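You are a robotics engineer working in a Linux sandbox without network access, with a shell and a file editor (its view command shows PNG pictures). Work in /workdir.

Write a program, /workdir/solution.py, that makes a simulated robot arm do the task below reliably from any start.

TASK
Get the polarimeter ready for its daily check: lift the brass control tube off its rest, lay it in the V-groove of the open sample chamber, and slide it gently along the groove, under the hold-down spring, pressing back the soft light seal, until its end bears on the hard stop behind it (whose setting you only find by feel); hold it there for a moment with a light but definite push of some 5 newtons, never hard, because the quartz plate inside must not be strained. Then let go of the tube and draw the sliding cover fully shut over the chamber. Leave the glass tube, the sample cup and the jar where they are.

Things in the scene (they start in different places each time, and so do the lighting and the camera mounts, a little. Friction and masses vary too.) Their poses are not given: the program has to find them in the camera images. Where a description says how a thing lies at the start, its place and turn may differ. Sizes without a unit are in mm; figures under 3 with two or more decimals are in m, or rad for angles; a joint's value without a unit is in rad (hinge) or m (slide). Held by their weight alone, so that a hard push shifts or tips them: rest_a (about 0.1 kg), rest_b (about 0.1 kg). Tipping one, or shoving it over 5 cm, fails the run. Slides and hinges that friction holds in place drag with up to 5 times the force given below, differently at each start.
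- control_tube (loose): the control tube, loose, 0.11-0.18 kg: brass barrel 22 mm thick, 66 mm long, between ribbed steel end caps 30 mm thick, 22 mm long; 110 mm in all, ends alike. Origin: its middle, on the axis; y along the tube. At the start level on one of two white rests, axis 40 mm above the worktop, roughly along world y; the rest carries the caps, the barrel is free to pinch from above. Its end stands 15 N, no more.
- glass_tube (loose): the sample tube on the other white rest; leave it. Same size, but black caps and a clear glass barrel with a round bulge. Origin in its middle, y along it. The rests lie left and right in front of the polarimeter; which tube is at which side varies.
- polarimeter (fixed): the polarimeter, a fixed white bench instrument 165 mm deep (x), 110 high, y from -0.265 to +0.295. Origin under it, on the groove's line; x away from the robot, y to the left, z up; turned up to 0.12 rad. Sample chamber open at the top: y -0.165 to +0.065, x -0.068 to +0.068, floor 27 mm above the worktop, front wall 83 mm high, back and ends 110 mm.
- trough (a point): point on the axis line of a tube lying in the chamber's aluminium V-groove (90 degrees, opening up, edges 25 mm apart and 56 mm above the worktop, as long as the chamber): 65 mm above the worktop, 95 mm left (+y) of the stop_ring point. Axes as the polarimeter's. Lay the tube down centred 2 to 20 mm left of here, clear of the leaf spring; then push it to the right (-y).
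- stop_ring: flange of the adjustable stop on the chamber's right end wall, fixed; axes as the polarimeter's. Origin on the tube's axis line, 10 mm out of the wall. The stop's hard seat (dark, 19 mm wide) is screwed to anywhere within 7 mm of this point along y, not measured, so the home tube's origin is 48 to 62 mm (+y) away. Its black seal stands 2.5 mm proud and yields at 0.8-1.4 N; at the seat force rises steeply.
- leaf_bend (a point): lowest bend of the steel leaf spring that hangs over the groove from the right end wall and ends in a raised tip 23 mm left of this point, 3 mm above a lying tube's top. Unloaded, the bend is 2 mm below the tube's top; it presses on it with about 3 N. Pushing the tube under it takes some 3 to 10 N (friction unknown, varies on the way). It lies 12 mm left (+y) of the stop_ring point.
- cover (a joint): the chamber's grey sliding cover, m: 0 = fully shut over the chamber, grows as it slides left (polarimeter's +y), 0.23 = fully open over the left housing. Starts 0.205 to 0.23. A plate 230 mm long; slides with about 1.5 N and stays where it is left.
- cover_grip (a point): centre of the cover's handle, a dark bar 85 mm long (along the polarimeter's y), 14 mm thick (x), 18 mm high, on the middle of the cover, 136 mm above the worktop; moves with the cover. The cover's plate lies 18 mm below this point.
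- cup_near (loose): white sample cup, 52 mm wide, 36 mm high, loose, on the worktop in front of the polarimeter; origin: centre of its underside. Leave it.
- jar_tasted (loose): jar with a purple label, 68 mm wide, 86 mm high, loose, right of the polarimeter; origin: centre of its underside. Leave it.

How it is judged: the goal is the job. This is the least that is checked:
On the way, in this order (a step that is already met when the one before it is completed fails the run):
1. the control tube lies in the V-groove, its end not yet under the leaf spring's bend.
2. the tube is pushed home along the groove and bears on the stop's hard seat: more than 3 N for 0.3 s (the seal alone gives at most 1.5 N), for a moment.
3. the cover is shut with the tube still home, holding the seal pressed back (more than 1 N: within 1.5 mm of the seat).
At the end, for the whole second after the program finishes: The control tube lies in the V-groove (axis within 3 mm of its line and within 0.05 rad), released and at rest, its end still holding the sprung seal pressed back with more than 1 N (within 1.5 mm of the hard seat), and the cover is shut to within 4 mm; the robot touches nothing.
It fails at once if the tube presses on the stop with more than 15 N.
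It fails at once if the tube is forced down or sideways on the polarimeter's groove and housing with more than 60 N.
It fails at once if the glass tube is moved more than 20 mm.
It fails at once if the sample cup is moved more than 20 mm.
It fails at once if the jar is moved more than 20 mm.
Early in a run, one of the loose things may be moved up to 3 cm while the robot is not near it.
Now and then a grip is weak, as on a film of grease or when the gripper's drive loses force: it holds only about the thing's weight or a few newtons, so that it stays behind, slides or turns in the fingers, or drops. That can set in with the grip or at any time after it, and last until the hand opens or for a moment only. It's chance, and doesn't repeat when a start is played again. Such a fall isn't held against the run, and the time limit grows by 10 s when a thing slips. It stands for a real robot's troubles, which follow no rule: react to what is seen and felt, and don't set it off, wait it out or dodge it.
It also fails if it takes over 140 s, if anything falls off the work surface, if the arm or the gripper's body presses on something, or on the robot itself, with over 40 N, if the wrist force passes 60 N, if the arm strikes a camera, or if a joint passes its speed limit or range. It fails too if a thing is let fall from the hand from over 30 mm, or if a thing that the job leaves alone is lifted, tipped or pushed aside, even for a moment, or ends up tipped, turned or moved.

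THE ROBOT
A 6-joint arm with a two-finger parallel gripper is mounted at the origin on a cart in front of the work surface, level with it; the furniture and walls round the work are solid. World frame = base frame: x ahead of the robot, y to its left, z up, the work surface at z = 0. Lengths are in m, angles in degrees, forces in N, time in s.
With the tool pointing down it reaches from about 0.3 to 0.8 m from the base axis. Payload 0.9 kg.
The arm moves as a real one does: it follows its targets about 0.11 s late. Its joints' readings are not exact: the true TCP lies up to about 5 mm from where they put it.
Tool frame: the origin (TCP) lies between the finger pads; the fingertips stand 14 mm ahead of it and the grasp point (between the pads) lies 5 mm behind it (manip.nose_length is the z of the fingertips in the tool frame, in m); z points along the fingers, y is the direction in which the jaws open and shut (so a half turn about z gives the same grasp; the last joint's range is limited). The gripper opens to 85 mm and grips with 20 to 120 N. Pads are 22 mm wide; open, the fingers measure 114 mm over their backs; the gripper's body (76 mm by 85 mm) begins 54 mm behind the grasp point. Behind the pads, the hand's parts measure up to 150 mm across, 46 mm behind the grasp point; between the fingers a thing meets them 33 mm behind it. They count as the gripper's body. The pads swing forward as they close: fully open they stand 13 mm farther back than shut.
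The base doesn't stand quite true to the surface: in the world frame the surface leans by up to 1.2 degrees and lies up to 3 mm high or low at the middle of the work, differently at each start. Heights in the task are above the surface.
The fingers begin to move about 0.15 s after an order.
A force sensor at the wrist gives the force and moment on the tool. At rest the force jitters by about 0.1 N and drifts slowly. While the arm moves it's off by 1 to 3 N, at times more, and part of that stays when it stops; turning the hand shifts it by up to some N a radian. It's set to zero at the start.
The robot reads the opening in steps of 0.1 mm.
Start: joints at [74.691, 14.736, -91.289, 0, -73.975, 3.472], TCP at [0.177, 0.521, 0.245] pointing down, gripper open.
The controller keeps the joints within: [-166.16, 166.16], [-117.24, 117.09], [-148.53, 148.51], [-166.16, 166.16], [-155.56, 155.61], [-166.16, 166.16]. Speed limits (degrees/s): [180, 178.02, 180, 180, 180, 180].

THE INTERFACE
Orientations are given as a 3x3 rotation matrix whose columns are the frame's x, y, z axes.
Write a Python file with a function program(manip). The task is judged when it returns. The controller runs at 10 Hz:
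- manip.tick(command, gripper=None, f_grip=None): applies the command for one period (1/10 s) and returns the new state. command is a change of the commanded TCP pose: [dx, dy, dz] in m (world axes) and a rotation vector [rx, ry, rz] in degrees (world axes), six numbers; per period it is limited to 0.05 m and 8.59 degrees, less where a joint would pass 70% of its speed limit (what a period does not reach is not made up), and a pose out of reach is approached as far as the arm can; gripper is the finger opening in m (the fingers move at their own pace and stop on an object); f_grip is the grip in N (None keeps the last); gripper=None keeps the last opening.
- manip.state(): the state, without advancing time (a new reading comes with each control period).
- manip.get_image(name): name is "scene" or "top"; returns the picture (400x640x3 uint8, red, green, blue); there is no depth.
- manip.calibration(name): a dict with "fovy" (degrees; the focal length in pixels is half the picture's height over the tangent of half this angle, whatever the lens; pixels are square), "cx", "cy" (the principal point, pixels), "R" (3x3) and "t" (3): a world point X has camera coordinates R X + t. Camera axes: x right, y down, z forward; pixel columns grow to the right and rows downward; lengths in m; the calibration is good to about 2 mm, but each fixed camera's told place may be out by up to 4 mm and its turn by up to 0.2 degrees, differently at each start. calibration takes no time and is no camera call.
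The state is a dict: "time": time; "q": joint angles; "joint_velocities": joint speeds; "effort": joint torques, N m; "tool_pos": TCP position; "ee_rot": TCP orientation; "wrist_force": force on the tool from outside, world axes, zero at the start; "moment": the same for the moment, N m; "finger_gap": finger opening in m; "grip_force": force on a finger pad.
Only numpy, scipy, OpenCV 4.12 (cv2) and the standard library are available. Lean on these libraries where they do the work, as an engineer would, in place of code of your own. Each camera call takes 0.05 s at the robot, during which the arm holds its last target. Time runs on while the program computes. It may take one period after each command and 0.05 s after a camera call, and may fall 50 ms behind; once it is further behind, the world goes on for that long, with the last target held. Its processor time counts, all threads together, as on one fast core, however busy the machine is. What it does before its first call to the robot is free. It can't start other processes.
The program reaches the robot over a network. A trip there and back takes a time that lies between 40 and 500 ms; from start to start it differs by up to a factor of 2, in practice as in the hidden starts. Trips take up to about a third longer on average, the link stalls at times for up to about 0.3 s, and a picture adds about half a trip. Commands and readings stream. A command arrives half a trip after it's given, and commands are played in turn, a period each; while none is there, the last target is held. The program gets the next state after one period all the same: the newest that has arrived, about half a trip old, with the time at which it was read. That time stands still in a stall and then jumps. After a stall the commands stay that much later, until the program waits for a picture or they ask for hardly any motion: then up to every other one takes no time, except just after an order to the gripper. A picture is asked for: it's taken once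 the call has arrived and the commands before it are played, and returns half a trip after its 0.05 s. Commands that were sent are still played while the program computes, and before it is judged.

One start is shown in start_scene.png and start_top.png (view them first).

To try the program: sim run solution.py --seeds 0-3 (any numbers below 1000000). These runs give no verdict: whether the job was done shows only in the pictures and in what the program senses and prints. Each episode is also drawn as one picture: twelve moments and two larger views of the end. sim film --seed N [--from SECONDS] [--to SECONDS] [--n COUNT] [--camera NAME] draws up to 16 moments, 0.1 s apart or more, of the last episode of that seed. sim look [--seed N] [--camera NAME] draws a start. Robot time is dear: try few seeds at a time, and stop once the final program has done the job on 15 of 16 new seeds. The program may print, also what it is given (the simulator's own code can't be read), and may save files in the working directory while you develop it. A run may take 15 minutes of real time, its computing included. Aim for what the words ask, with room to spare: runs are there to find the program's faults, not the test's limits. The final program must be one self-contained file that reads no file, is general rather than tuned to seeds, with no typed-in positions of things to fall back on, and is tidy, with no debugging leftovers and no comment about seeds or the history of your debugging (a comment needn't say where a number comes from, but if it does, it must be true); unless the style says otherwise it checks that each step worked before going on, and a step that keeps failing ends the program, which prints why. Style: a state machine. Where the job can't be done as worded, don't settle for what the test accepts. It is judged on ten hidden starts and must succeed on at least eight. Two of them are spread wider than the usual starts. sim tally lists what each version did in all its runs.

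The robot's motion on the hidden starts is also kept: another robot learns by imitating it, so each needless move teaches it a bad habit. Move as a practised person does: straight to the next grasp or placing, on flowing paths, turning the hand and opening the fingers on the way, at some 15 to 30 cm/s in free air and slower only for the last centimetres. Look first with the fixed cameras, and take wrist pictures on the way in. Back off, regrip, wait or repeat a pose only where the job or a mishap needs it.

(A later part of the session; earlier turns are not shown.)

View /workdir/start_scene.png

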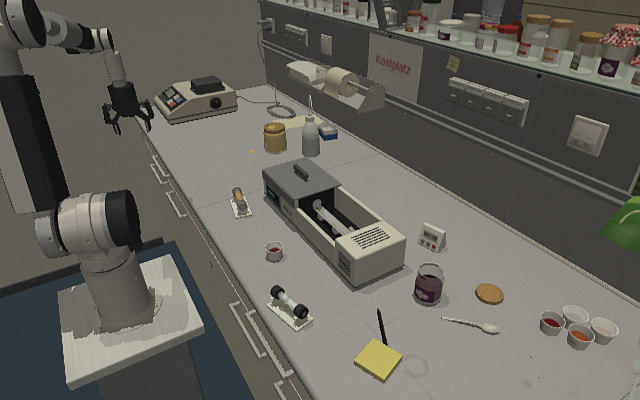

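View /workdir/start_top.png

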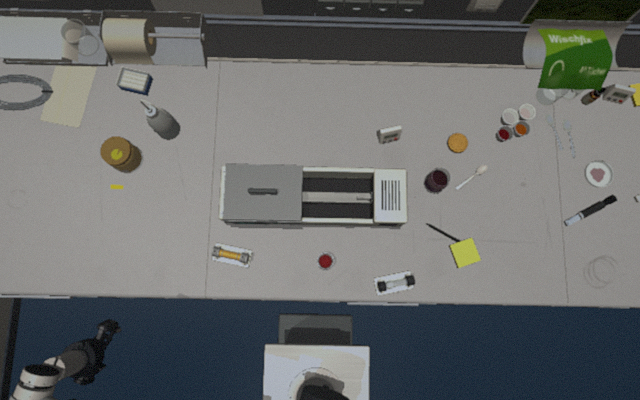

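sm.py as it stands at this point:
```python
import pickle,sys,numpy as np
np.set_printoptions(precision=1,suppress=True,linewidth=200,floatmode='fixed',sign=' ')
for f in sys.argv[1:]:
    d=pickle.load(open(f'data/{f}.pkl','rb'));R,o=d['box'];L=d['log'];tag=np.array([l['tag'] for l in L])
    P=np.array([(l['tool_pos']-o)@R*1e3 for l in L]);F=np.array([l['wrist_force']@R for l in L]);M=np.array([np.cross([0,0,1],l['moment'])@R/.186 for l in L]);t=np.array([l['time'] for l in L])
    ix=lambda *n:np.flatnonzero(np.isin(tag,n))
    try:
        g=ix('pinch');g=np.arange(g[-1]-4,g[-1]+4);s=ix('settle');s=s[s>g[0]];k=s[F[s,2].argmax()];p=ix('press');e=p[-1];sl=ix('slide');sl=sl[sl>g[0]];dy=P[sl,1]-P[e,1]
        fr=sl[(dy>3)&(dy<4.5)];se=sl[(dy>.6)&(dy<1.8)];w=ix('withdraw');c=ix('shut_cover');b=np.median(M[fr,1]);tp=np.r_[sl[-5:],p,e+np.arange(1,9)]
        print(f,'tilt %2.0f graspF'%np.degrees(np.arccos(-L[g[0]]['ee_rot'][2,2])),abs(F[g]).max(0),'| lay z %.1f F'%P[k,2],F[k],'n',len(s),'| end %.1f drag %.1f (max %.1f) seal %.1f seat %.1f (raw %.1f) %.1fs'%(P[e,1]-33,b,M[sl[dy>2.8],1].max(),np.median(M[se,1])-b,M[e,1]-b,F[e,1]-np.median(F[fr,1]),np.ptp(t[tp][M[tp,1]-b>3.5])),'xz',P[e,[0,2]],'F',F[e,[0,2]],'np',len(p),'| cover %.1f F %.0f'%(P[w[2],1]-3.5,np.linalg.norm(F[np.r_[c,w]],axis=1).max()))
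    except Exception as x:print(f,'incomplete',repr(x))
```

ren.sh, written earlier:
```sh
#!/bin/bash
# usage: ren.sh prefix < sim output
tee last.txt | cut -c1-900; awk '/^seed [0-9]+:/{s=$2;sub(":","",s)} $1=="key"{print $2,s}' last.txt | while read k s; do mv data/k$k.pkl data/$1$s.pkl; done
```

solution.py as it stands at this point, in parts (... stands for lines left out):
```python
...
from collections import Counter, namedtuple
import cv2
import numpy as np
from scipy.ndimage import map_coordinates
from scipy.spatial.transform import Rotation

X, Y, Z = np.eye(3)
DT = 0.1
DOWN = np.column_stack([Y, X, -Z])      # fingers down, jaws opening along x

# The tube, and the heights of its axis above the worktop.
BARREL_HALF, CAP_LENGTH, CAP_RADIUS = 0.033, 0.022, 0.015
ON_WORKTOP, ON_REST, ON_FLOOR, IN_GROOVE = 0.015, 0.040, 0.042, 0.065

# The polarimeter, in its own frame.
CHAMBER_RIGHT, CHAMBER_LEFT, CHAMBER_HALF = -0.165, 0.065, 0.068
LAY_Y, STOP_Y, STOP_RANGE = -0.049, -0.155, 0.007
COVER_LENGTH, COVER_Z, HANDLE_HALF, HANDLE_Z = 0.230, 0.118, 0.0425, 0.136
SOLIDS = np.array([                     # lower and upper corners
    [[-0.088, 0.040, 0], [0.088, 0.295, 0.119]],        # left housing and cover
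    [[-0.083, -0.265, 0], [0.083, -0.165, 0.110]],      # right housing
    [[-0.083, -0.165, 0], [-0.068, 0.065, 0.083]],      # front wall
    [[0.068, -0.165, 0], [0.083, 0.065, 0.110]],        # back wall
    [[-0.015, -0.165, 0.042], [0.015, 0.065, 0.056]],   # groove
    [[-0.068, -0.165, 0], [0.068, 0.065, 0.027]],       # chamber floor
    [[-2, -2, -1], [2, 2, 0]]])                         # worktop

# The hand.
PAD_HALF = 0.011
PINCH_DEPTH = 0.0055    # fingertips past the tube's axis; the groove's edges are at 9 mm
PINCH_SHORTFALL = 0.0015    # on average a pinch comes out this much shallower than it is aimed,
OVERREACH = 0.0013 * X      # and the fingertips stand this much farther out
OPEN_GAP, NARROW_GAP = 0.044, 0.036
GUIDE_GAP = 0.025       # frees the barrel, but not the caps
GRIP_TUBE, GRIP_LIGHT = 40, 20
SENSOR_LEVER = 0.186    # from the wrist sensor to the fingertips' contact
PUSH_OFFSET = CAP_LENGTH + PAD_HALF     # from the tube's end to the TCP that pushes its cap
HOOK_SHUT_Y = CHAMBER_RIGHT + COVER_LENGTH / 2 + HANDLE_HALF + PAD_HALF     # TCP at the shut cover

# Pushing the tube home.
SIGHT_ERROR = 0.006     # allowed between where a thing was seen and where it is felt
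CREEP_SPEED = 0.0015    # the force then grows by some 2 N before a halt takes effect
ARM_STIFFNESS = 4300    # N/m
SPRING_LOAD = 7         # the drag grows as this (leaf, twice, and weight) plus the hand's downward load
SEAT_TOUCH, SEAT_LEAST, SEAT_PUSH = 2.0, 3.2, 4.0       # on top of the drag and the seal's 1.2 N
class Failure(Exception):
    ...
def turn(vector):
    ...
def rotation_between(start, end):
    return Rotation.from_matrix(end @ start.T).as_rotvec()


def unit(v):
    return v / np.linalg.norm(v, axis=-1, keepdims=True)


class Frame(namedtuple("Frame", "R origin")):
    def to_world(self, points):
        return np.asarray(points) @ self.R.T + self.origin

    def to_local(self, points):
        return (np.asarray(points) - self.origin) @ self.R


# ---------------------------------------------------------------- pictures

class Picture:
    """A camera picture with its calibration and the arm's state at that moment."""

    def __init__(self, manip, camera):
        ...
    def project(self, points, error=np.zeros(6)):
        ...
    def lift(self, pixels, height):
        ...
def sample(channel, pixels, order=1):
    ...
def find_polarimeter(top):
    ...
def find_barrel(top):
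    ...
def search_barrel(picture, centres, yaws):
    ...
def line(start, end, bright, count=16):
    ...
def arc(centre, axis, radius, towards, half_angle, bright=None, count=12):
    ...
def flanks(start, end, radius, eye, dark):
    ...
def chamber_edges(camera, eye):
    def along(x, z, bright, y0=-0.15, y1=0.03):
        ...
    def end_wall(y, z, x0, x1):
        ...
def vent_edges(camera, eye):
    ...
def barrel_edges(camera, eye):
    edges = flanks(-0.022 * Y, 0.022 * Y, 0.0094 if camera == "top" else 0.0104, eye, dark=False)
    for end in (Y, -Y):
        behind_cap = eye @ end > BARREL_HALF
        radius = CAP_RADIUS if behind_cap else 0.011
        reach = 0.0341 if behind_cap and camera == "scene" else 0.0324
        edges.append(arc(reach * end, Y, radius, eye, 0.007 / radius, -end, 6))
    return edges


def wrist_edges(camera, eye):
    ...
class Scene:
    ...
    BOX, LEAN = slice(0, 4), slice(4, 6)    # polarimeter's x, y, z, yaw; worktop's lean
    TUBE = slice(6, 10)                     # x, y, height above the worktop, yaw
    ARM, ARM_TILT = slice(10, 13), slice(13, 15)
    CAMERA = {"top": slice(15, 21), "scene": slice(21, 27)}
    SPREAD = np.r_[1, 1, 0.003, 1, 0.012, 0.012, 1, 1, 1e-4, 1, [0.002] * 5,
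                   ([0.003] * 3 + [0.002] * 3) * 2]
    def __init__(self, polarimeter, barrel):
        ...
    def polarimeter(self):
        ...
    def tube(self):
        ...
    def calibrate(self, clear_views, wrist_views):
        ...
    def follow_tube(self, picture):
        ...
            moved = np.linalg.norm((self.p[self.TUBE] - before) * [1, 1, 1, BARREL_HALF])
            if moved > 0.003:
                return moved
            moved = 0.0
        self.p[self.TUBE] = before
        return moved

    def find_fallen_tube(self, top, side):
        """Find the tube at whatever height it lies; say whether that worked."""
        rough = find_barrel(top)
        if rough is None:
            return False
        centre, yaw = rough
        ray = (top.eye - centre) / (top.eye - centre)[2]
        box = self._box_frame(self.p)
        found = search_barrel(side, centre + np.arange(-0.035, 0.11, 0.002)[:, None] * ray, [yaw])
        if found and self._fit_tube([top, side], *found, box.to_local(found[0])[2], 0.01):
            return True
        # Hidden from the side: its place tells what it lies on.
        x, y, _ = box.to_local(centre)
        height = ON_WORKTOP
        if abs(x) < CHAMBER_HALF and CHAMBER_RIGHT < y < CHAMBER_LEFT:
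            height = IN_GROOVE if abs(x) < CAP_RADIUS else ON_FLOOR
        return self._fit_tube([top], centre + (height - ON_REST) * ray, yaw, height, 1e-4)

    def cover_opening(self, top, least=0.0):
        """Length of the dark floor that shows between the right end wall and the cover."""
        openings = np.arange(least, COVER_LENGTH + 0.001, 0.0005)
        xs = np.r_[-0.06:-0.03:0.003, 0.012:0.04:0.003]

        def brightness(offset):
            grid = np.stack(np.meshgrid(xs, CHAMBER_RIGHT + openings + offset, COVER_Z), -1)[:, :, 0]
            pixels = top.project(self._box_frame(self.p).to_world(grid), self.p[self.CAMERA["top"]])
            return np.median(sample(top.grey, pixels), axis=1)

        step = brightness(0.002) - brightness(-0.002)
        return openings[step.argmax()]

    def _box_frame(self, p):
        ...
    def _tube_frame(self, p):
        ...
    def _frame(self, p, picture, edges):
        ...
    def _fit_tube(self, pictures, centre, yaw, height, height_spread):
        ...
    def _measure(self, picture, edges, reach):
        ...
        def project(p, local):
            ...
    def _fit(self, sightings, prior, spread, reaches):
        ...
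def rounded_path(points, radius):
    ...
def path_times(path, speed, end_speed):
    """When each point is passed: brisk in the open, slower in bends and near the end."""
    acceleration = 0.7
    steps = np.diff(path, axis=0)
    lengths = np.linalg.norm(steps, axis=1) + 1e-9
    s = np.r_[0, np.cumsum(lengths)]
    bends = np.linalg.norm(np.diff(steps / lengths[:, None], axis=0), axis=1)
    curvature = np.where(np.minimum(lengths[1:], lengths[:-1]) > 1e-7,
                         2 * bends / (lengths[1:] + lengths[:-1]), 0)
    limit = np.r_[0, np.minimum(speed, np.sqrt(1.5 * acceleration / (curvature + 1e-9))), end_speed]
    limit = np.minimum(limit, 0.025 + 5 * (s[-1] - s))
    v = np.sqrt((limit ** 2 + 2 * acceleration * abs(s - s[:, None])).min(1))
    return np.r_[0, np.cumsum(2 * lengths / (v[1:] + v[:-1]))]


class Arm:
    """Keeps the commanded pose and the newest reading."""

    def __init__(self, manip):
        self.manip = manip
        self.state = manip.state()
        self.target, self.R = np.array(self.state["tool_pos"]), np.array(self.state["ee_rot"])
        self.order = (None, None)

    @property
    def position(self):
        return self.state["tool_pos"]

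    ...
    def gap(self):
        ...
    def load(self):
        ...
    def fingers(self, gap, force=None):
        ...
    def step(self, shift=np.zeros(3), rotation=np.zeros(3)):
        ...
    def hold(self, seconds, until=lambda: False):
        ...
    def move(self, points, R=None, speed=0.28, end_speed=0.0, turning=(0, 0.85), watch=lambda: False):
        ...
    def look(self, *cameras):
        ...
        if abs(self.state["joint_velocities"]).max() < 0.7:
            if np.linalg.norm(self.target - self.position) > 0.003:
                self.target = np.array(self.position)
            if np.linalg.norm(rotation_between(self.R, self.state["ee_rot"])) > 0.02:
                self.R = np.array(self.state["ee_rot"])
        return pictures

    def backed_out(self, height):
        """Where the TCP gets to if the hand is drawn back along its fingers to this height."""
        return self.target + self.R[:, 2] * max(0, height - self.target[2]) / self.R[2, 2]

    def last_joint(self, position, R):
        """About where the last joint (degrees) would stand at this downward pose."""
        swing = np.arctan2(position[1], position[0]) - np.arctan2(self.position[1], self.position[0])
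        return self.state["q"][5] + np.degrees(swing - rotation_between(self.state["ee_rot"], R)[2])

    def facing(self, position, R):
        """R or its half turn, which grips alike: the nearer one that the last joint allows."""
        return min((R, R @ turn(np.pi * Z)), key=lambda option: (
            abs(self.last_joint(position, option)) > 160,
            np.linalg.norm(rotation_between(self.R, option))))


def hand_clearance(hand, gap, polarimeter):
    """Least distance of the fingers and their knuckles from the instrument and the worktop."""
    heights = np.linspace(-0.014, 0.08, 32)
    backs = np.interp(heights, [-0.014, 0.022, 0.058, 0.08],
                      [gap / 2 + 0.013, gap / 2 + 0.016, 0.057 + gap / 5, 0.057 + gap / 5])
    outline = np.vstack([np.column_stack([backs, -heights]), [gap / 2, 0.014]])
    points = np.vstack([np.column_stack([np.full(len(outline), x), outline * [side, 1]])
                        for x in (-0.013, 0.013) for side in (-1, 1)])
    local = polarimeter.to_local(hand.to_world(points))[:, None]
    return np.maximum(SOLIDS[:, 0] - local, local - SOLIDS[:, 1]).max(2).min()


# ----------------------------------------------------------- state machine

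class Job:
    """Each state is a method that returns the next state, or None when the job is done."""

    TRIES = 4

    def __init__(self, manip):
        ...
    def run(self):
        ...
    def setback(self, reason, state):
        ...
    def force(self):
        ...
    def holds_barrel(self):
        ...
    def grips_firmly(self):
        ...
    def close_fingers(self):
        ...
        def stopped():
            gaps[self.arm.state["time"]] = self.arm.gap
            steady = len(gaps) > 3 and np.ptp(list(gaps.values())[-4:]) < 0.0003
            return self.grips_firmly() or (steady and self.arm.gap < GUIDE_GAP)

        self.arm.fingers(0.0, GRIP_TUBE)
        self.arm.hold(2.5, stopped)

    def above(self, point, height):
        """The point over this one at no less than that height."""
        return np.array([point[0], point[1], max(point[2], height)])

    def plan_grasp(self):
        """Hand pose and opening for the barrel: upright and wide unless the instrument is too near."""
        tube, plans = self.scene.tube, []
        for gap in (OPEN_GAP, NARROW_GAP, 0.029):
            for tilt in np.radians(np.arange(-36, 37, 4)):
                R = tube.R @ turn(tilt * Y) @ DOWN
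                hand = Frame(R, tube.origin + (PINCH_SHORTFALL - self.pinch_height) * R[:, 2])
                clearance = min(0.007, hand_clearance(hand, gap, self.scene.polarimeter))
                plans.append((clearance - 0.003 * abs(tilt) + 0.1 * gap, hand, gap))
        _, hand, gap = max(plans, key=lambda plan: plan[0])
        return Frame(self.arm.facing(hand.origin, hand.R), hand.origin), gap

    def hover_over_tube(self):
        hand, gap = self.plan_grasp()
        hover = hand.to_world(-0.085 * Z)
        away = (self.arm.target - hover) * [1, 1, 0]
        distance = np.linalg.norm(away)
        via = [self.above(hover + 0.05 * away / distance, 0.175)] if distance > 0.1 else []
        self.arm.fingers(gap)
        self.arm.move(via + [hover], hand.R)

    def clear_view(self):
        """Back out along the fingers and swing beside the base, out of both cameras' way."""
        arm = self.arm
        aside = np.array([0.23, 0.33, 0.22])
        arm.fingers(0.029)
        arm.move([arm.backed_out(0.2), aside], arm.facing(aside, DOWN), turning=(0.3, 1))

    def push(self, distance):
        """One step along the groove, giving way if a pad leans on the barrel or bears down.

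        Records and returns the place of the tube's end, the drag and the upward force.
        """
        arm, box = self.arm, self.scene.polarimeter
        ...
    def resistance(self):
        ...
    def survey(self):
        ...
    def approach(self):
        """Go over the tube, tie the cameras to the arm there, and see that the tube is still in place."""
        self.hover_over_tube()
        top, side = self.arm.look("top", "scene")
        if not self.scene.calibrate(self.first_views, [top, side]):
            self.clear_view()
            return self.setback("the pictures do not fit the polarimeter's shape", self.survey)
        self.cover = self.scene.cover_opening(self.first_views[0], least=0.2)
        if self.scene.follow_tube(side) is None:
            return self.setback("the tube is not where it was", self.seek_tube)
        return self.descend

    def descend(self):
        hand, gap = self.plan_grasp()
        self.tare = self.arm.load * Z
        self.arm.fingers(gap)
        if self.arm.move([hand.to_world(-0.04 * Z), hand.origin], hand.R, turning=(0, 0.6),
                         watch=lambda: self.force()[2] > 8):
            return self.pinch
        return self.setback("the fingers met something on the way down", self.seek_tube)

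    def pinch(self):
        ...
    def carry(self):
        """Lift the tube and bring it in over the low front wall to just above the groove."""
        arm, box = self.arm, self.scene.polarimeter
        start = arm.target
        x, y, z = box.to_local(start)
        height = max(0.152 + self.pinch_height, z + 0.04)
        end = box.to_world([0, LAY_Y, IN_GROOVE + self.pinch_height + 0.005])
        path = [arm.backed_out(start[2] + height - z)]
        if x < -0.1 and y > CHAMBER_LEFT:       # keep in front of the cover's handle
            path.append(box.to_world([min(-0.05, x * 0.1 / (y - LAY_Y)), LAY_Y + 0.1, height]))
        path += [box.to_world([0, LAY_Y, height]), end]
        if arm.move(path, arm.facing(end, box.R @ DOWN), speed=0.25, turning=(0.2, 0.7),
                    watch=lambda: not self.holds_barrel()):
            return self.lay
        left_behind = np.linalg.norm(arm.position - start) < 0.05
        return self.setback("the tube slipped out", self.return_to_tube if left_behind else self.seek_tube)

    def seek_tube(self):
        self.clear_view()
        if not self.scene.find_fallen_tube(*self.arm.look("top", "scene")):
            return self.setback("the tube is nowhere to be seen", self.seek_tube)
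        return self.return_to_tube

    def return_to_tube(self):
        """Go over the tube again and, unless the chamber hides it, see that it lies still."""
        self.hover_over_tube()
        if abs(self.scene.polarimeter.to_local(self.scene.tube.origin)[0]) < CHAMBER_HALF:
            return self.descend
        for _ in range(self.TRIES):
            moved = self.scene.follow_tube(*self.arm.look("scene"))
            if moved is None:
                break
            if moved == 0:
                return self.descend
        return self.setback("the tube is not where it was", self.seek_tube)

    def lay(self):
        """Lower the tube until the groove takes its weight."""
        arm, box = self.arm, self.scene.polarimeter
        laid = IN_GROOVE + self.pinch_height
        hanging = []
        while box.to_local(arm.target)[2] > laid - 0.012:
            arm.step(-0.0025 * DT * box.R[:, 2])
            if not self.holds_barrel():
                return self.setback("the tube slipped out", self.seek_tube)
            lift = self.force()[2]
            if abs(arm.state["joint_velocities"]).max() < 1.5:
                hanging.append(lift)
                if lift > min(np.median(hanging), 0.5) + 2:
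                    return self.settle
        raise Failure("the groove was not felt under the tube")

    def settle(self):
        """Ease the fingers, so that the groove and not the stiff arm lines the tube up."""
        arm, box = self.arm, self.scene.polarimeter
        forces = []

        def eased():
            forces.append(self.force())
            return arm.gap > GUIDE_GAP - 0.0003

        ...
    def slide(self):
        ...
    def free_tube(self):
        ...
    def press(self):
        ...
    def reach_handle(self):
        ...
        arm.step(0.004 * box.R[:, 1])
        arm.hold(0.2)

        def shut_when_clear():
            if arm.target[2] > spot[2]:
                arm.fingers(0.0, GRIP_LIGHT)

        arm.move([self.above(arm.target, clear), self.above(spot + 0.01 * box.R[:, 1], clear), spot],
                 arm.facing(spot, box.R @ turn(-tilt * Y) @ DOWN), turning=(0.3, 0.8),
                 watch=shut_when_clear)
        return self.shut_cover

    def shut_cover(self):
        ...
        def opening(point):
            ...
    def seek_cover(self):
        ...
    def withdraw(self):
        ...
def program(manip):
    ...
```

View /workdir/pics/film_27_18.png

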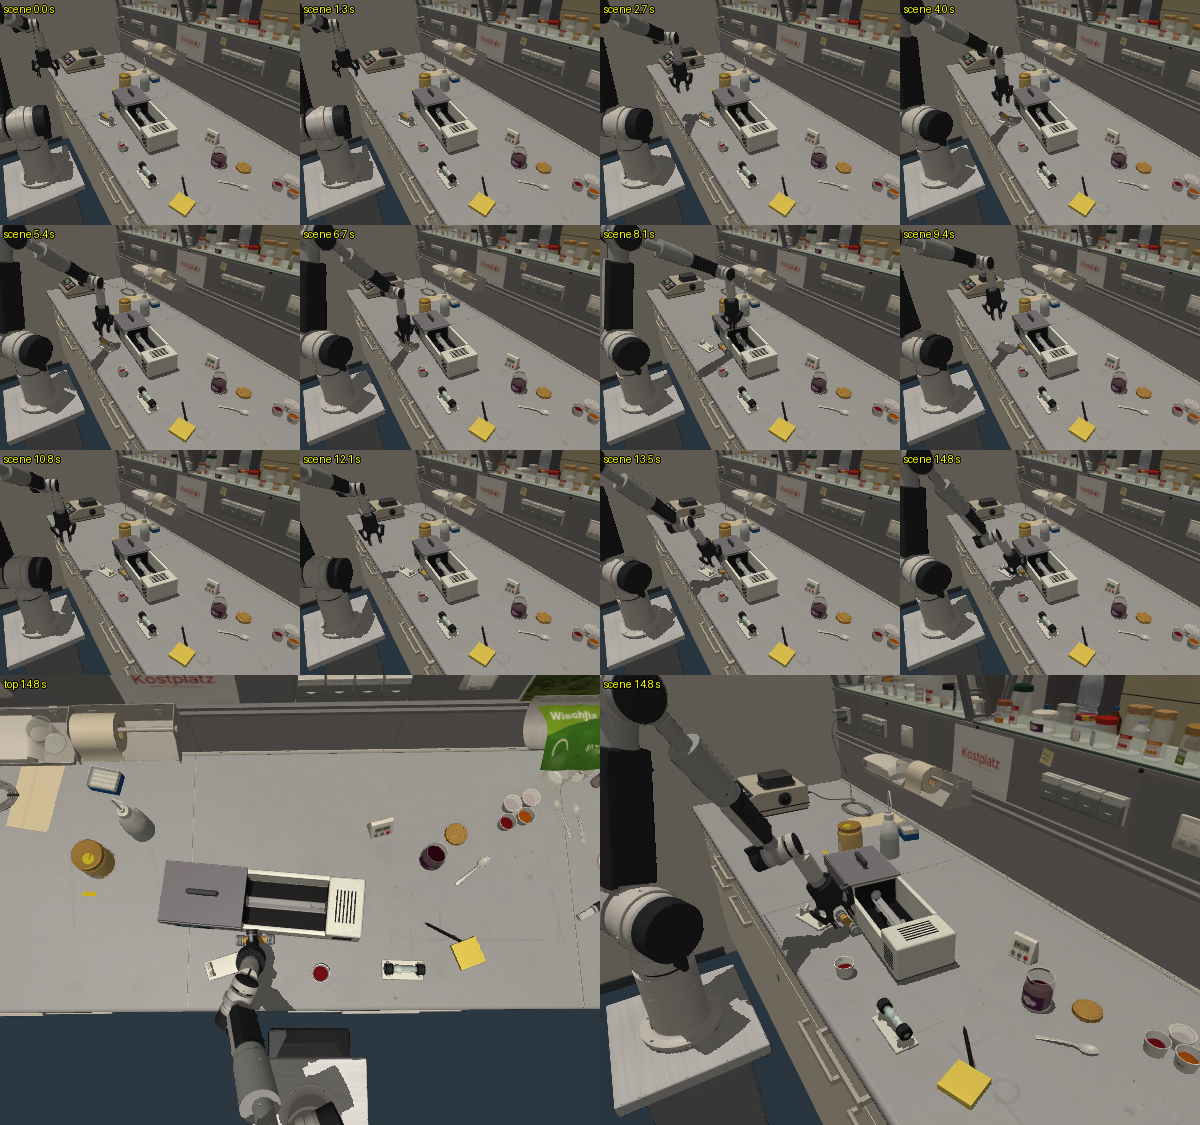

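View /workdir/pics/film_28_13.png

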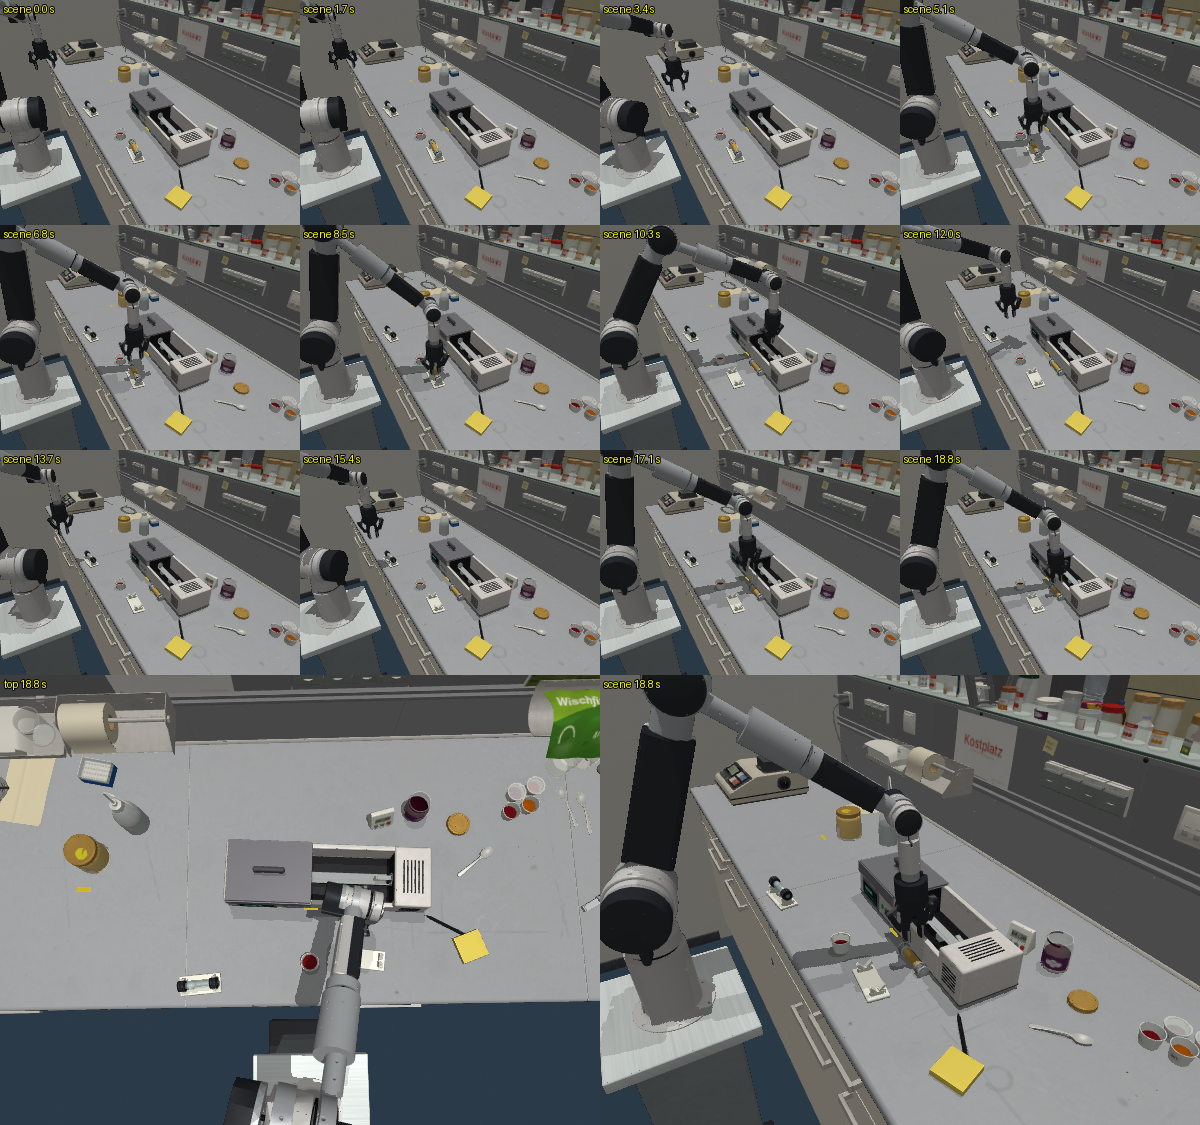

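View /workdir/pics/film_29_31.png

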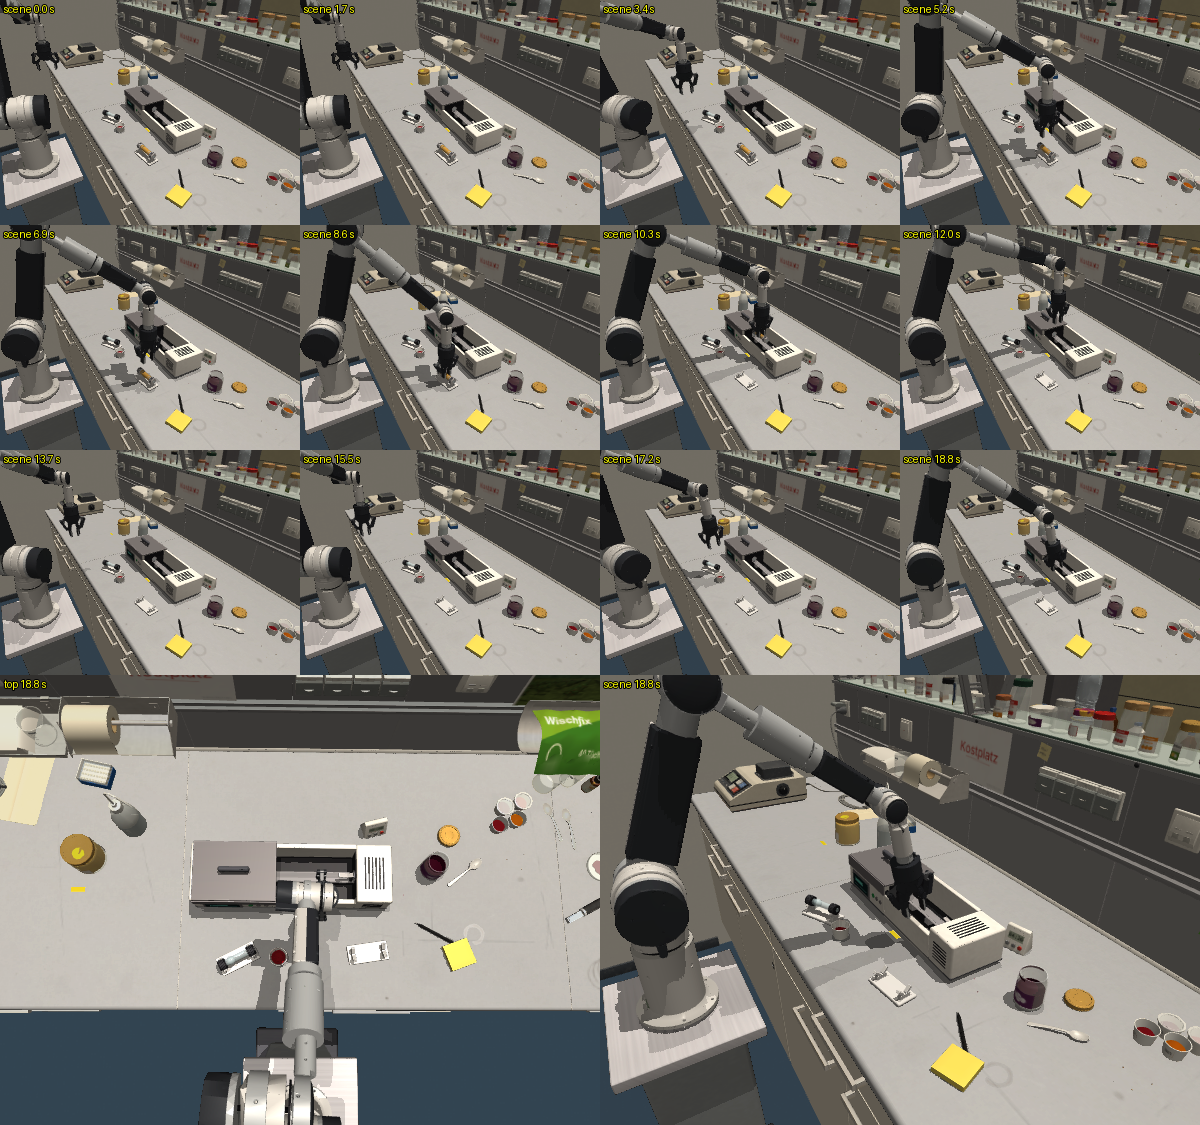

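```bash
cd /workdir; python3 - <<'E'
s=open('solution.py').read()
def rep(a,b):
    global s
    assert a in s,a
    s=s.replace(a,b)
def block(a,b,new):
    global s
    i=s.index(a);j=s.index(b,i);s=s[:i]+new+s[j:]
block('    def find_fallen_tube','    def cover_opening','''    def find_fallen_tube(self, top, side):
        """Find the tube at whatever height it lies; say whether that worked."""
        rough = find_barrel(top)
        if rough is None:
            return False
        centre, yaw = rough
        ray = (top.eye - centre) / (top.eye - centre)[2]
        box = self._box_frame(self.p)
        found = search_barrel(side, centre + np.arange(-0.035, 0.11, 0.002)[:, None] * ray, [yaw])
        if found and self._fit_tube([top, side], *found, box.to_local(found[0])[2], 0.01):
            views, height = [top, side], self.p[self.TUBE][2]
            height = next((h for h in (ON_WORKTOP, ON_REST, IN_GROOVE) if abs(h - height) < 0.005), height)
        else:       # hidden from the side: its place tells what it lies on
            views, height = [top], ON_WORKTOP
            x, y, _ = box.to_local(centre)
            if abs(x) < CHAMBER_HALF and CHAMBER_RIGHT < y < CHAMBER_LEFT:
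                height = IN_GROOVE if abs(x) < CAP_RADIUS else ON_FLOOR
        return self._fit_tube(views, centre + (height - ON_REST) * ray, yaw, height, 1e-4)

''')
block('def hand_clearance','# ----------------------------------------------------------- state','''def hand_clearance(hand, gap, polarimeter):
    """Least distance of the hand from the instrument and the worktop."""
    heights = np.linspace(-0.014, 0.115, 44)
    half_span = np.interp(heights, [-0.014, 0.022, 0.058, 0.08, 0.1],
                          [gap / 2 + 0.012, gap / 2 + 0.016, 0.057 + gap / 5, 0.057 + gap / 5, 0.043])
    half_depth = np.interp(heights, [0.022, 0.055, 0.059], [0.012, 0.02, 0.038])
    outline = np.vstack([np.column_stack([half_depth, half_span, -heights]), [PAD_HALF, gap / 2, 0.014]])
    points = np.vstack([outline * [x, y, 1] for x in (-1, 1) for y in (-1, 1)])
    local = polarimeter.to_local(hand.to_world(points))[:, None]
    return np.maximum(SOLIDS[:, 0] - local, local - SOLIDS[:, 1]).max(2).min()


''')
rep("half_depth = np.interp(heights, [0.022, 0.055, 0.059], [0.012, 0.02, 0.038])\n    outline = np.vstack([np.column_stack([half_depth, half_span, -heights]), [PAD_HALF, gap / 2, 0.014]])",
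"fingers = np.column_stack([np.full(len(heights), 0.013), half_span, -heights])\n    body = [[0.038, 0.025, -height] for height in heights[heights > 0.057]]\n    outline = np.vstack([fingers, body, [PAD_HALF, gap / 2, 0.014]])")
rep('''    return np.maximum(SOLIDS[:, 0] - local, local - SOLIDS[:, 1]).max(2).min()''','''    return np.maximum(SOLIDS[:, 0] - local, local - SOLIDS[:, 1]).max(2).min()''')
rep("for x in (-1, 1) for y in (-1, 1)])","for x in (-1, 1) for y in (-1, 1)])")
block('    def plan_grasp','    def clear_view','''    def plan_grasp(self):
        """How to take the barrel: upright and well open, unless the instrument is too near."""
        tube, plans = self.scene.tube, []
        for gap in (OPEN_GAP, NARROW_GAP, TIGHT_GAP):
            for tilt in np.radians(np.arange(-36, 37, 4)):
                R = tube.R @ turn(tilt * Y) @ DOWN
                hand = Frame(R, tube.origin + (PINCH_SHORTFALL - self.pinch_height) * R[:, 2])
                clearance = min(0.007, hand_clearance(hand, gap, self.scene.polarimeter))
                plans.append((clearance > 0.0015, clearance - 0.003 * abs(tilt) + 0.1 * gap, hand, gap))
        fits, _, hand, gap = max(plans, key=lambda plan: plan[:2])
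        return Grasp(Frame(self.arm.facing(hand.origin, hand.R), hand.origin), gap, fits)

    def hover(self, hand, gap):
        """Go to where this pose is straight ahead of the fingers."""
        spot = hand.backed_out(max(HOVER_Z, hand.origin[2] + 0.06))
        away = (self.arm.target - spot) * [1, 1, 0]
        via = [above(spot + 0.05 * unit(away), 0.175)] if np.linalg.norm(away) > 0.1 else []
        self.arm.fingers(gap)
        self.arm.move(via + [spot], hand.R)

    def tube_lies_still(self):
        """Watch the tube until two looks agree; False if it is gone or keeps rolling."""
        for _ in range(2 * self.TRIES):
            moved = self.scene.follow_tube(*self.arm.look("scene"))
            if not moved:
                return moved is not None
        return False

''')
block('    def above(self','    def plan_grasp','')
s=s.replace("self.above(","above(")
block('    def backed_out','    def last_joint','')
rep('''        return (np.asarray(points) - self.origin) @ self.R
''','''        return (np.asarray(points) - self.origin) @ self.R

    def backed_out(self, height):
        """Where a hand at this pose gets to if it is drawn back along its fingers to this height."""
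        return self.origin + self.R[:, 2] * max(0, height - self.origin[2]) / self.R[2, 2]


Grasp = namedtuple("Grasp", "hand gap fits")
''')
rep('''class Frame(''','''def above(point, height):
    """The point over this one at no less than that height."""
    return np.array([point[0], point[1], max(point[2], height)])


class Frame(''')
rep('''    @property
    def position(self):''','''    @property
    def pose(self):
        return Frame(self.R, self.target)

    @property
    def position(self):''')
s=s.replace("arm.backed_out(","arm.pose.backed_out(")
rep("OPEN_GAP, NARROW_GAP = 0.044, 0.036\n","HOVER_Z = 0.135\nOPEN_GAP, NARROW_GAP, TIGHT_GAP = 0.044, 0.036, 0.029\n");rep("arm.fingers(0.029)","arm.fingers(TIGHT_GAP)")
rep("BARREL_HALF, CAP_LENGTH, CAP_RADIUS = 0.033, 0.022, 0.015","BARREL_HALF, BARREL_RADIUS, CAP_LENGTH, CAP_RADIUS = 0.033, 0.011, 0.022, 0.015");rep("if behind_cap else 0.011","if behind_cap else BARREL_RADIUS")
rep('''        self.hover_over_tube()
        top, side''','''        hand, gap, _ = self.plan_grasp()
        self.hover(hand, gap)
        top, side''')
rep('''        hand, gap = self.plan_grasp()
        self.tare''','''        hand, gap, fits = self.plan_grasp()
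        if not fits:
            return self.return_to_tube
        self.tare''')
block('    def return_to_tube','    def lay','''    def return_to_tube(self):
        """Go over the tube again and, unless the chamber hides it, see that it lies still."""
        hand, gap, fits = self.plan_grasp()
        x, _, z = self.scene.polarimeter.to_local(self.scene.tube.origin)
        if not fits:
            if z > ON_WORKTOP + 0.005:
                raise Failure("the tube lies where the fingers cannot get round it")
            return self.setback("the tube lies too near the housing", self.roll_clear)
        self.hover(hand, gap)
        if abs(x) < CHAMBER_HALF or self.tube_lies_still():
            return self.descend
        return self.setback("the tube is not where it was", self.seek_tube)

    def roll_clear(self):
        """Roll a fallen tube away from the housing under the shut fingertips."""
        arm, box, tube = self.arm, self.scene.polarimeter, self.scene.tube
        outwards = np.sign(box.to_local(tube.origin)[0] * tube.R[:, 0] @ box.R[:, 0])
        slant = tube.R @ turn(outwards * 0.42 * Y)
        across, normal = outwards * slant[:, 0], slant[:, 2]
        touch = tube.origin + (BARREL_RADIUS + arm.manip.nose_length) * normal - 0.005 * across
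        self.hover(Frame(arm.facing(touch, slant @ turn(np.pi / 2 * Z) @ DOWN), touch), 0.0)
        arm.move([touch + 0.006 * normal])
        arm.hold(0.8)
        free = arm.load
        while (arm.load - free) @ normal < 2 and (arm.target - touch) @ normal > -0.008:
            arm.step(-0.003 * DT * normal)
        stroke = 0.02 * (outwards * tube.R[:, 0] + BARREL_RADIUS / CAP_RADIUS * across)
        arm.move([arm.target + stroke], speed=0.02)
        arm.move([arm.target + 0.006 * normal], speed=0.01)
        arm.move([arm.pose.backed_out(HOVER_Z)])
        return self.return_to_tube if self.tube_lies_still() else self.seek_tube

''')
rep("TRIES = 4","TRIES = 5")
open('solution.py','w').write(s)
w=open('wrap.txt').read()
w=w.replace("T.append('%s@%.1f'%(s.tag,m.state()['time']));","T.append('%s@%.1f'%(s.tag,m.state()['time']));s.tag=='return_to_tube' and print(np.round(1e3*j.scene.polarimeter.to_local(j.scene.tube.origin)),round(j.scene.p[9]-j.scene.p[3],2));")
open('wrap.txt','w').write(w)
E
for a in "18 -0.16" "13 -0.17" "31 -0.06"; do set -- $a; (cat solution.py wrap.txt drop.txt; echo "XD=$2") > devdrop.py; sim run devdrop.py --seeds $1 | ./ren.sh d; python3 sm.py d$1; done
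```

```text
seed 18: ran (70.25 s, 0.12 s of it while the program computed)
  peaks (forces smoothed over 0.04 s; joint_speed as a share of its limit): {'wrist_N': 27.29, 'joint_speed': 0.45}
  printed:
    Recovering: the tube slipped out.
    [-102.   34.   15.] 0.13
    Recovering: the tube lies too near the housing.
    [-120.   33.   15.] 0.12
    Recovering: the tube lies too near the housing.
    [-137.   31.   15.] 0.1
    The control tube is seated and the cover is shut.
    key 29834 survey@0.0 approach@1.1 descend@4.4 pinch@5.3 carry@6.1 seek_tube@7.5 return_to_tube@11.2 roll_clear@11.3 return_to_tube@23.7 roll_clear@23.7 return_to_tube@34.3 descend@37.4 pinch@38.4 carry@39.0 lay@41.1 settle@42.6 slide@43.3 press@59.1 reach_handle@60.1 shut_cover@62.9 withdraw@66.4 cover 0.22450000000000003
seed 18 drawn, picture: /workdir/pics/film_31_18.png
1 run
d18 tilt 13 graspF [ 1.7  0.7  8.3] | lay z 76.8 F [-5.5 -0.0 11.1] n 8 | end -162.1 drag 3.1 (max 3.5) seal 1.2 seat 5.4 (raw 5.4) 1.6s xz [-0.7 77.9] F [-1.7  1.6] np 10 | cover -0.6 F 18
seed 13: ran (72.55 s, 0.13 s of it while the program computed)
  peaks (forces smoothed over 0.04 s; joint_speed as a share of its limit): {'wrist_N': 46.53, 'joint_speed': 0.4}
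  printed:
    Recovering: the tube slipped out.
    [-97. -78.  15.] 0.0
    Recovering: the tube lies too near the housing.
    [-116.  -78.   15.] 0.0
    Recovering: the tube lies too near the housing.
    [-135.  -77.   15.] 0.01
    The control tube is seated and the cover is shut.
    key 86434 survey@0.0 approach@1.4 descend@6.3 pinch@7.1 carry@8.0 seek_tube@9.6 return_to_tube@14.3 roll_clear@14.4 return_to_tube@27.8 roll_clear@27.8 return_to_tube@38.8 descend@42.1 pinch@43.1 carry@43.9 lay@45.9 settle@48.9 slide@49.9 press@61.1 reach_handle@62.1 shut_cover@64.8 withdraw@68.5 cover 0.22100000000000003
seed 13 drawn, picture: /workdir/pics/film_32_13.png
1 run
d13 tilt 11 graspF [ 1.3  0.6  0.4] | lay z 73.3 F [-3.5 -0.0 12.7] n 9 | end -154.8 drag 2.5 (max 3.3) seal 1.2 seat 5.6 (raw 5.8) 1.6s xz [-0.6 74.2] F [-0.8  1.2] np 10 | cover -0.8 F 19
seed 31: ran (18.37 s, 0.08 s of it while the program computed)
  peaks (forces smoothed over 0.04 s; joint_speed as a share of its limit): {'wrist_N': 11.62, 'joint_speed': 0.31}
  printed:
    Recovering: the tube slipped out.
    [-50. -66.  42.] 0.02
    Stopped the tube lies where the fingers cannot get round it
    key 94291 survey@0.0 approach@1.3 descend@6.4 pinch@7.2 carry@8.2 seek_tube@10.5 return_to_tube@15.3 cover 0.22050000000000003
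seed 31 drawn, picture: /workdir/pics/film_33_31.png
1 run
d31 incomplete ValueError('attempt to get argmax of an empty sequence')
```

```bash
cd /workdir; python3 - <<'E'
import pickle,numpy as np
np.set_printoptions(precision=1,suppress=True)
for s in (13,18):
  d=pickle.load(open(f'data/d{s}.pkl','rb'));R,o=d['box'];print(s)
  for i,l in enumerate(d['log']):
    if np.linalg.norm(l['wrist_force'])>5 and l['tag'] in('roll_clear','descend','carry','return_to_tube') and i%2==0:print(l['tag'],l['time'],(l['tool_pos']-o)@R*1e3,l['wrist_force']@R)
import solution as S,cv2
cal=pickle.load(open('data/s0.pkl','rb'))['cal_top']
class M:
    def calibration(s,n):return cal
    def state(s):return {}
    def get_image(s,n):return s.i
for sd in range(4,34):
    m=M();m.i=cv2.imread(f'looks/top_{sd}.png')[...,::-1].copy();t=S.Picture(m,'top');p,b=S.find_polarimeter(t),S.find_barrel(t)
    sc=S.Scene(p,b);q=sc._fit([(t,S.chamber_edges),(t,S.barrel_edges)],sc.p.copy(),sc.SPREAD,(5,3,1.5));print(sd,'%.2f %.1f'%(q,1e3*sc.cover_opening(t,.2)),end=' | ')
E
cat > probe.txt <<'E'
_rh=Job.reach_handle
def reach_handle(self):
    a=self.arm;ax=self.scene.polarimeter.R[:,1];e0=self.pushes[-1][0]
    a.fingers(NARROW_GAP);a.step(.004*ax);a.hold(12);a.fingers(GUIDE_GAP);a.hold(1);o=[]
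    for i in range(90):
        e,f,_=self.push(.00007);o.append('%.2f:%.1f'%((e-e0)*1e3,f))
        if f>6:break
    print(' '.join(o[::3]));return _rh(self)
Job.reach_handle=reach_handle
E
cat solution.py wrap.txt probe.txt > devprobe.py; echo; sim run devprobe.py --seeds 5 | ./ren.sh p
```

```text
13
carry 8.1583 [-221.1  -99.    47.7] [-1.8  0.7 10.4]
carry 8.3333 [-221.1  -99.    47.7] [-1.9  0.7 10.4]
carry 8.525 [-221.1  -99.    47.7] [-1.8  0.7 10.4]
roll_clear 22.6917 [-101.2  -78.1   37.5] [-3.9  0.9  7.3]
roll_clear 22.8917 [-101.   -78.1   37.3] [-9.2  1.  15.2]
roll_clear 23.05 [-100.9  -78.1   37.2] [-13.6   1.3  21.2]
roll_clear 23.2333 [-100.8  -78.1   37.1] [-18.9   1.5  28.6]
roll_clear 23.425 [-100.7  -78.1   37. ] [-22.2   0.5  33.4]
roll_clear 23.5833 [-100.6  -78.    36.9] [-25.2  -0.7  40.9]
roll_clear 23.875 [-101.6  -77.9   37.1] [-2.3 -1.6 18.8]
roll_clear 24.075 [-105.2  -77.9   36.4] [-2.3 -1.4 19.2]
roll_clear 24.3 [-109.6  -77.9   35.6] [-2.4 -0.4 19.7]
roll_clear 24.4917 [-113.4  -77.8   34.9] [-2.7 -0.8 20. ]
roll_clear 24.6833 [-117.2  -77.8   34.2] [-2.4 -0.1 19.8]
roll_clear 24.9 [-121.4  -77.8   33.4] [-2.5  0.5 20. ]
roll_clear 25.075 [-124.8  -77.7   32.7] [-2.9  1.4 20. ]
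roll_clear 25.1417 [-125.8  -77.7   32.6] [-2.6  0.9 19.9]
roll_clear 25.4417 [-128.8  -77.6   32.3] [-0.3 -2.4  5.4]
roll_clear 34.0167 [-118.2  -77.7   37.7] [-1.6  2.9 10. ]
roll_clear 34.1167 [-117.8  -77.8   37.7] [-1.7  3.3 11.6]
roll_clear 34.4083 [-116.8  -77.8   37.8] [-2.3  4.2 14. ]
roll_clear 34.6083 [-116.6  -77.7   37.7] [-1.6  3.8 19.7]
roll_clear 34.7583 [-118.5  -77.5   37.4] [-2.1 -1.1 18.6]
roll_clear 35.0 [-123.2  -77.4   36.6] [-2.5 -0.9 20.2]
roll_clear 35.175 [-126.7  -77.4   36. ] [-3.  -0.6 20.4]
roll_clear 35.3583 [-130.3  -77.3   35.3] [-2.7 -0.3 20.1]
roll_clear 35.5667 [-134.3  -77.3   34.5] [-2.5  0.5 20.5]
roll_clear 35.8 [-138.9  -77.3   33.7] [-2.8  0.9 20.1]
roll_clear 35.9833 [-142.5  -77.2   33. ] [-2.4  0.8 19.3]
roll_clear 36.2167 [-146.   -77.2   32.4] [-2.   0.8 16.4]
roll_clear 36.3083 [-146.8  -77.1   32.4] [-1.2  0.3 11.4]
18
carry 6.2167 [-183.6  108.5   47.7] [-2.  -0.4  9.4]
carry 6.4333 [-183.6  108.5   47.7] [-2.  -0.5  9.3]
carry 6.6 [-183.6  108.5   47.7] [-1.9 -0.5  9.3]
roll_clear 19.1833 [-105.7   34.1   37.5] [-4.2 -1.3 11. ]
roll_clear 19.3833 [-105.2   34.2   37.5] [-6.8 -2.5 16.6]
roll_clear 19.5583 [-104.7   34.4   37.6] [-5.7 -3.6 15.9]
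roll_clear 19.675 [-104.4   34.7   37.7] [-1.9 -3.4 10.4]
roll_clear 19.9667 [-107.4   34.2   37. ] [-1.9 -0.2 19.4]
roll_clear 20.1833 [-111.6   33.8   36.2] [-1.8 -0.1 19.1]
roll_clear 20.3833 [-115.5   33.4   35.5] [-1.6  0.4 18.3]
roll_clear 20.5583 [-118.9   33.1   34.9] [-1.9  0.8 18.6]
roll_clear 20.7917 [-123.4   32.7   34. ] [-1.7  0.7 18. ]
roll_clear 20.975 [-127.    32.3   33.4] [-2.5  1.2 17.6]
roll_clear 21.1667 [-130.7   32.    32.7] [-2.   1.7 17.6]
roll_clear 21.3417 [-133.3   31.7   32.2] [-2.2  2.  14.9]
roll_clear 29.6333 [-123.4   32.5   37.5] [-0.9 -1.5  7.9]
roll_clear 29.8417 [-122.6   32.6   37.6] [-2.  -3.2 13.1]
roll_clear 30.0417 [-121.8   32.7   37.6] [-2.5 -4.7 17.8]
roll_clear 30.2417 [-121.2   32.8   37.7] [-1.9 -5.4 16.2]
roll_clear 30.4083 [-121.7   32.7   37.5] [-2.7 -6.1 27.5]
roll_clear 30.625 [-125.1   32.3   36.9] [-2.6 -4.  25.5]
roll_clear 30.7667 [-127.8   32.    36.4] [-2.  -3.2 25.3]
roll_clear 31.0333 [-133.    31.6   35.5] [-2.  -3.5 25. ]
roll_clear 31.2167 [-136.5   31.2   34.8] [-1.8 -3.1 25.1]
roll_clear 31.425 [-140.5   30.9   34.1] [-1.8 -2.9 24.5]
roll_clear 31.6083 [-144.1   30.5   33.4] [-1.2 -2.4 24.9]
roll_clear 31.825 [-148.3   30.1   32.6] [-2.4 -2.2 24.2]
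roll_clear 31.925 [-149.9   30.    32.3] [-2.6 -2.  24. ]
roll_clear 32.1833 [-152.7   29.7   32.2] [ 0.5 -0.7  7.2]
carry 39.3 [-138.5   31.4   22.6] [-1.7 -0.6  7.3]
carry 39.4917 [-138.5   31.4   22.6] [-1.6 -0.6  7.3]
4 1.00 215.0 | 5 1.00 217.5 | 6 1.00 220.5 | 7 0.98 205.0 | 8 1.00 201.0 | 9 1.00 223.0 | 10 1.00 213.5 | 11 0.99 211.0 | 12 1.00 201.5 | 13 0.97 223.0 | 14 1.00 220.5 | 15 0.99 224.0 | 16 1.00 204.0 | 17 0.97 228.5 | 18 1.00 222.5 | 19 0.98 219.5 | 20 1.00 219.0 | 21 1.00 207.5 | 22 1.00 216.0 | 23 1.00 223.0 | 24 1.00 206.5 | 25 1.00 213.0 | 26 1.00 226.0 | 27 1.00 219.0 | 28 1.00 205.5 | 29 1.00 221.0 | 30 1.00 212.0 | 31 1.00 217.0 | 32 0.98 221.5 | 33 1.00 224.0 | 
seed 5: ran (56.45 s, 0.08 s of it while the program computed)
  peaks (forces smoothed over 0.04 s; joint_speed as a share of its limit): {'wrist_N': 19.24, 'joint_speed': 0.35}
  printed:
    2.26:-0.1 2.26:-0.1 2.26:-0.1 2.26:-0.1 2.26:-0.1 2.26:-0.0 2.26:-0.1 1.28:-0.1 0.95:-0.1 0.73:-0.1 0.55:-0.1 0.36:0.2 0.30:1.4 0.21:3.9 0.13:5.9
    The control tube is seated and the cover is shut.
    key 56356 survey@0.0 approach@1.4 descend@5.0 pinch@5.9 carry@6.8 lay@9.1 settle@12.2 slide@12.9 press@27.8 reach_handle@28.8 shut_cover@49.0 withdraw@52.4 cover 0.21950000000000003
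seed 5 drawn, picture: /workdir/pics/film_34_5.png
1 run
```

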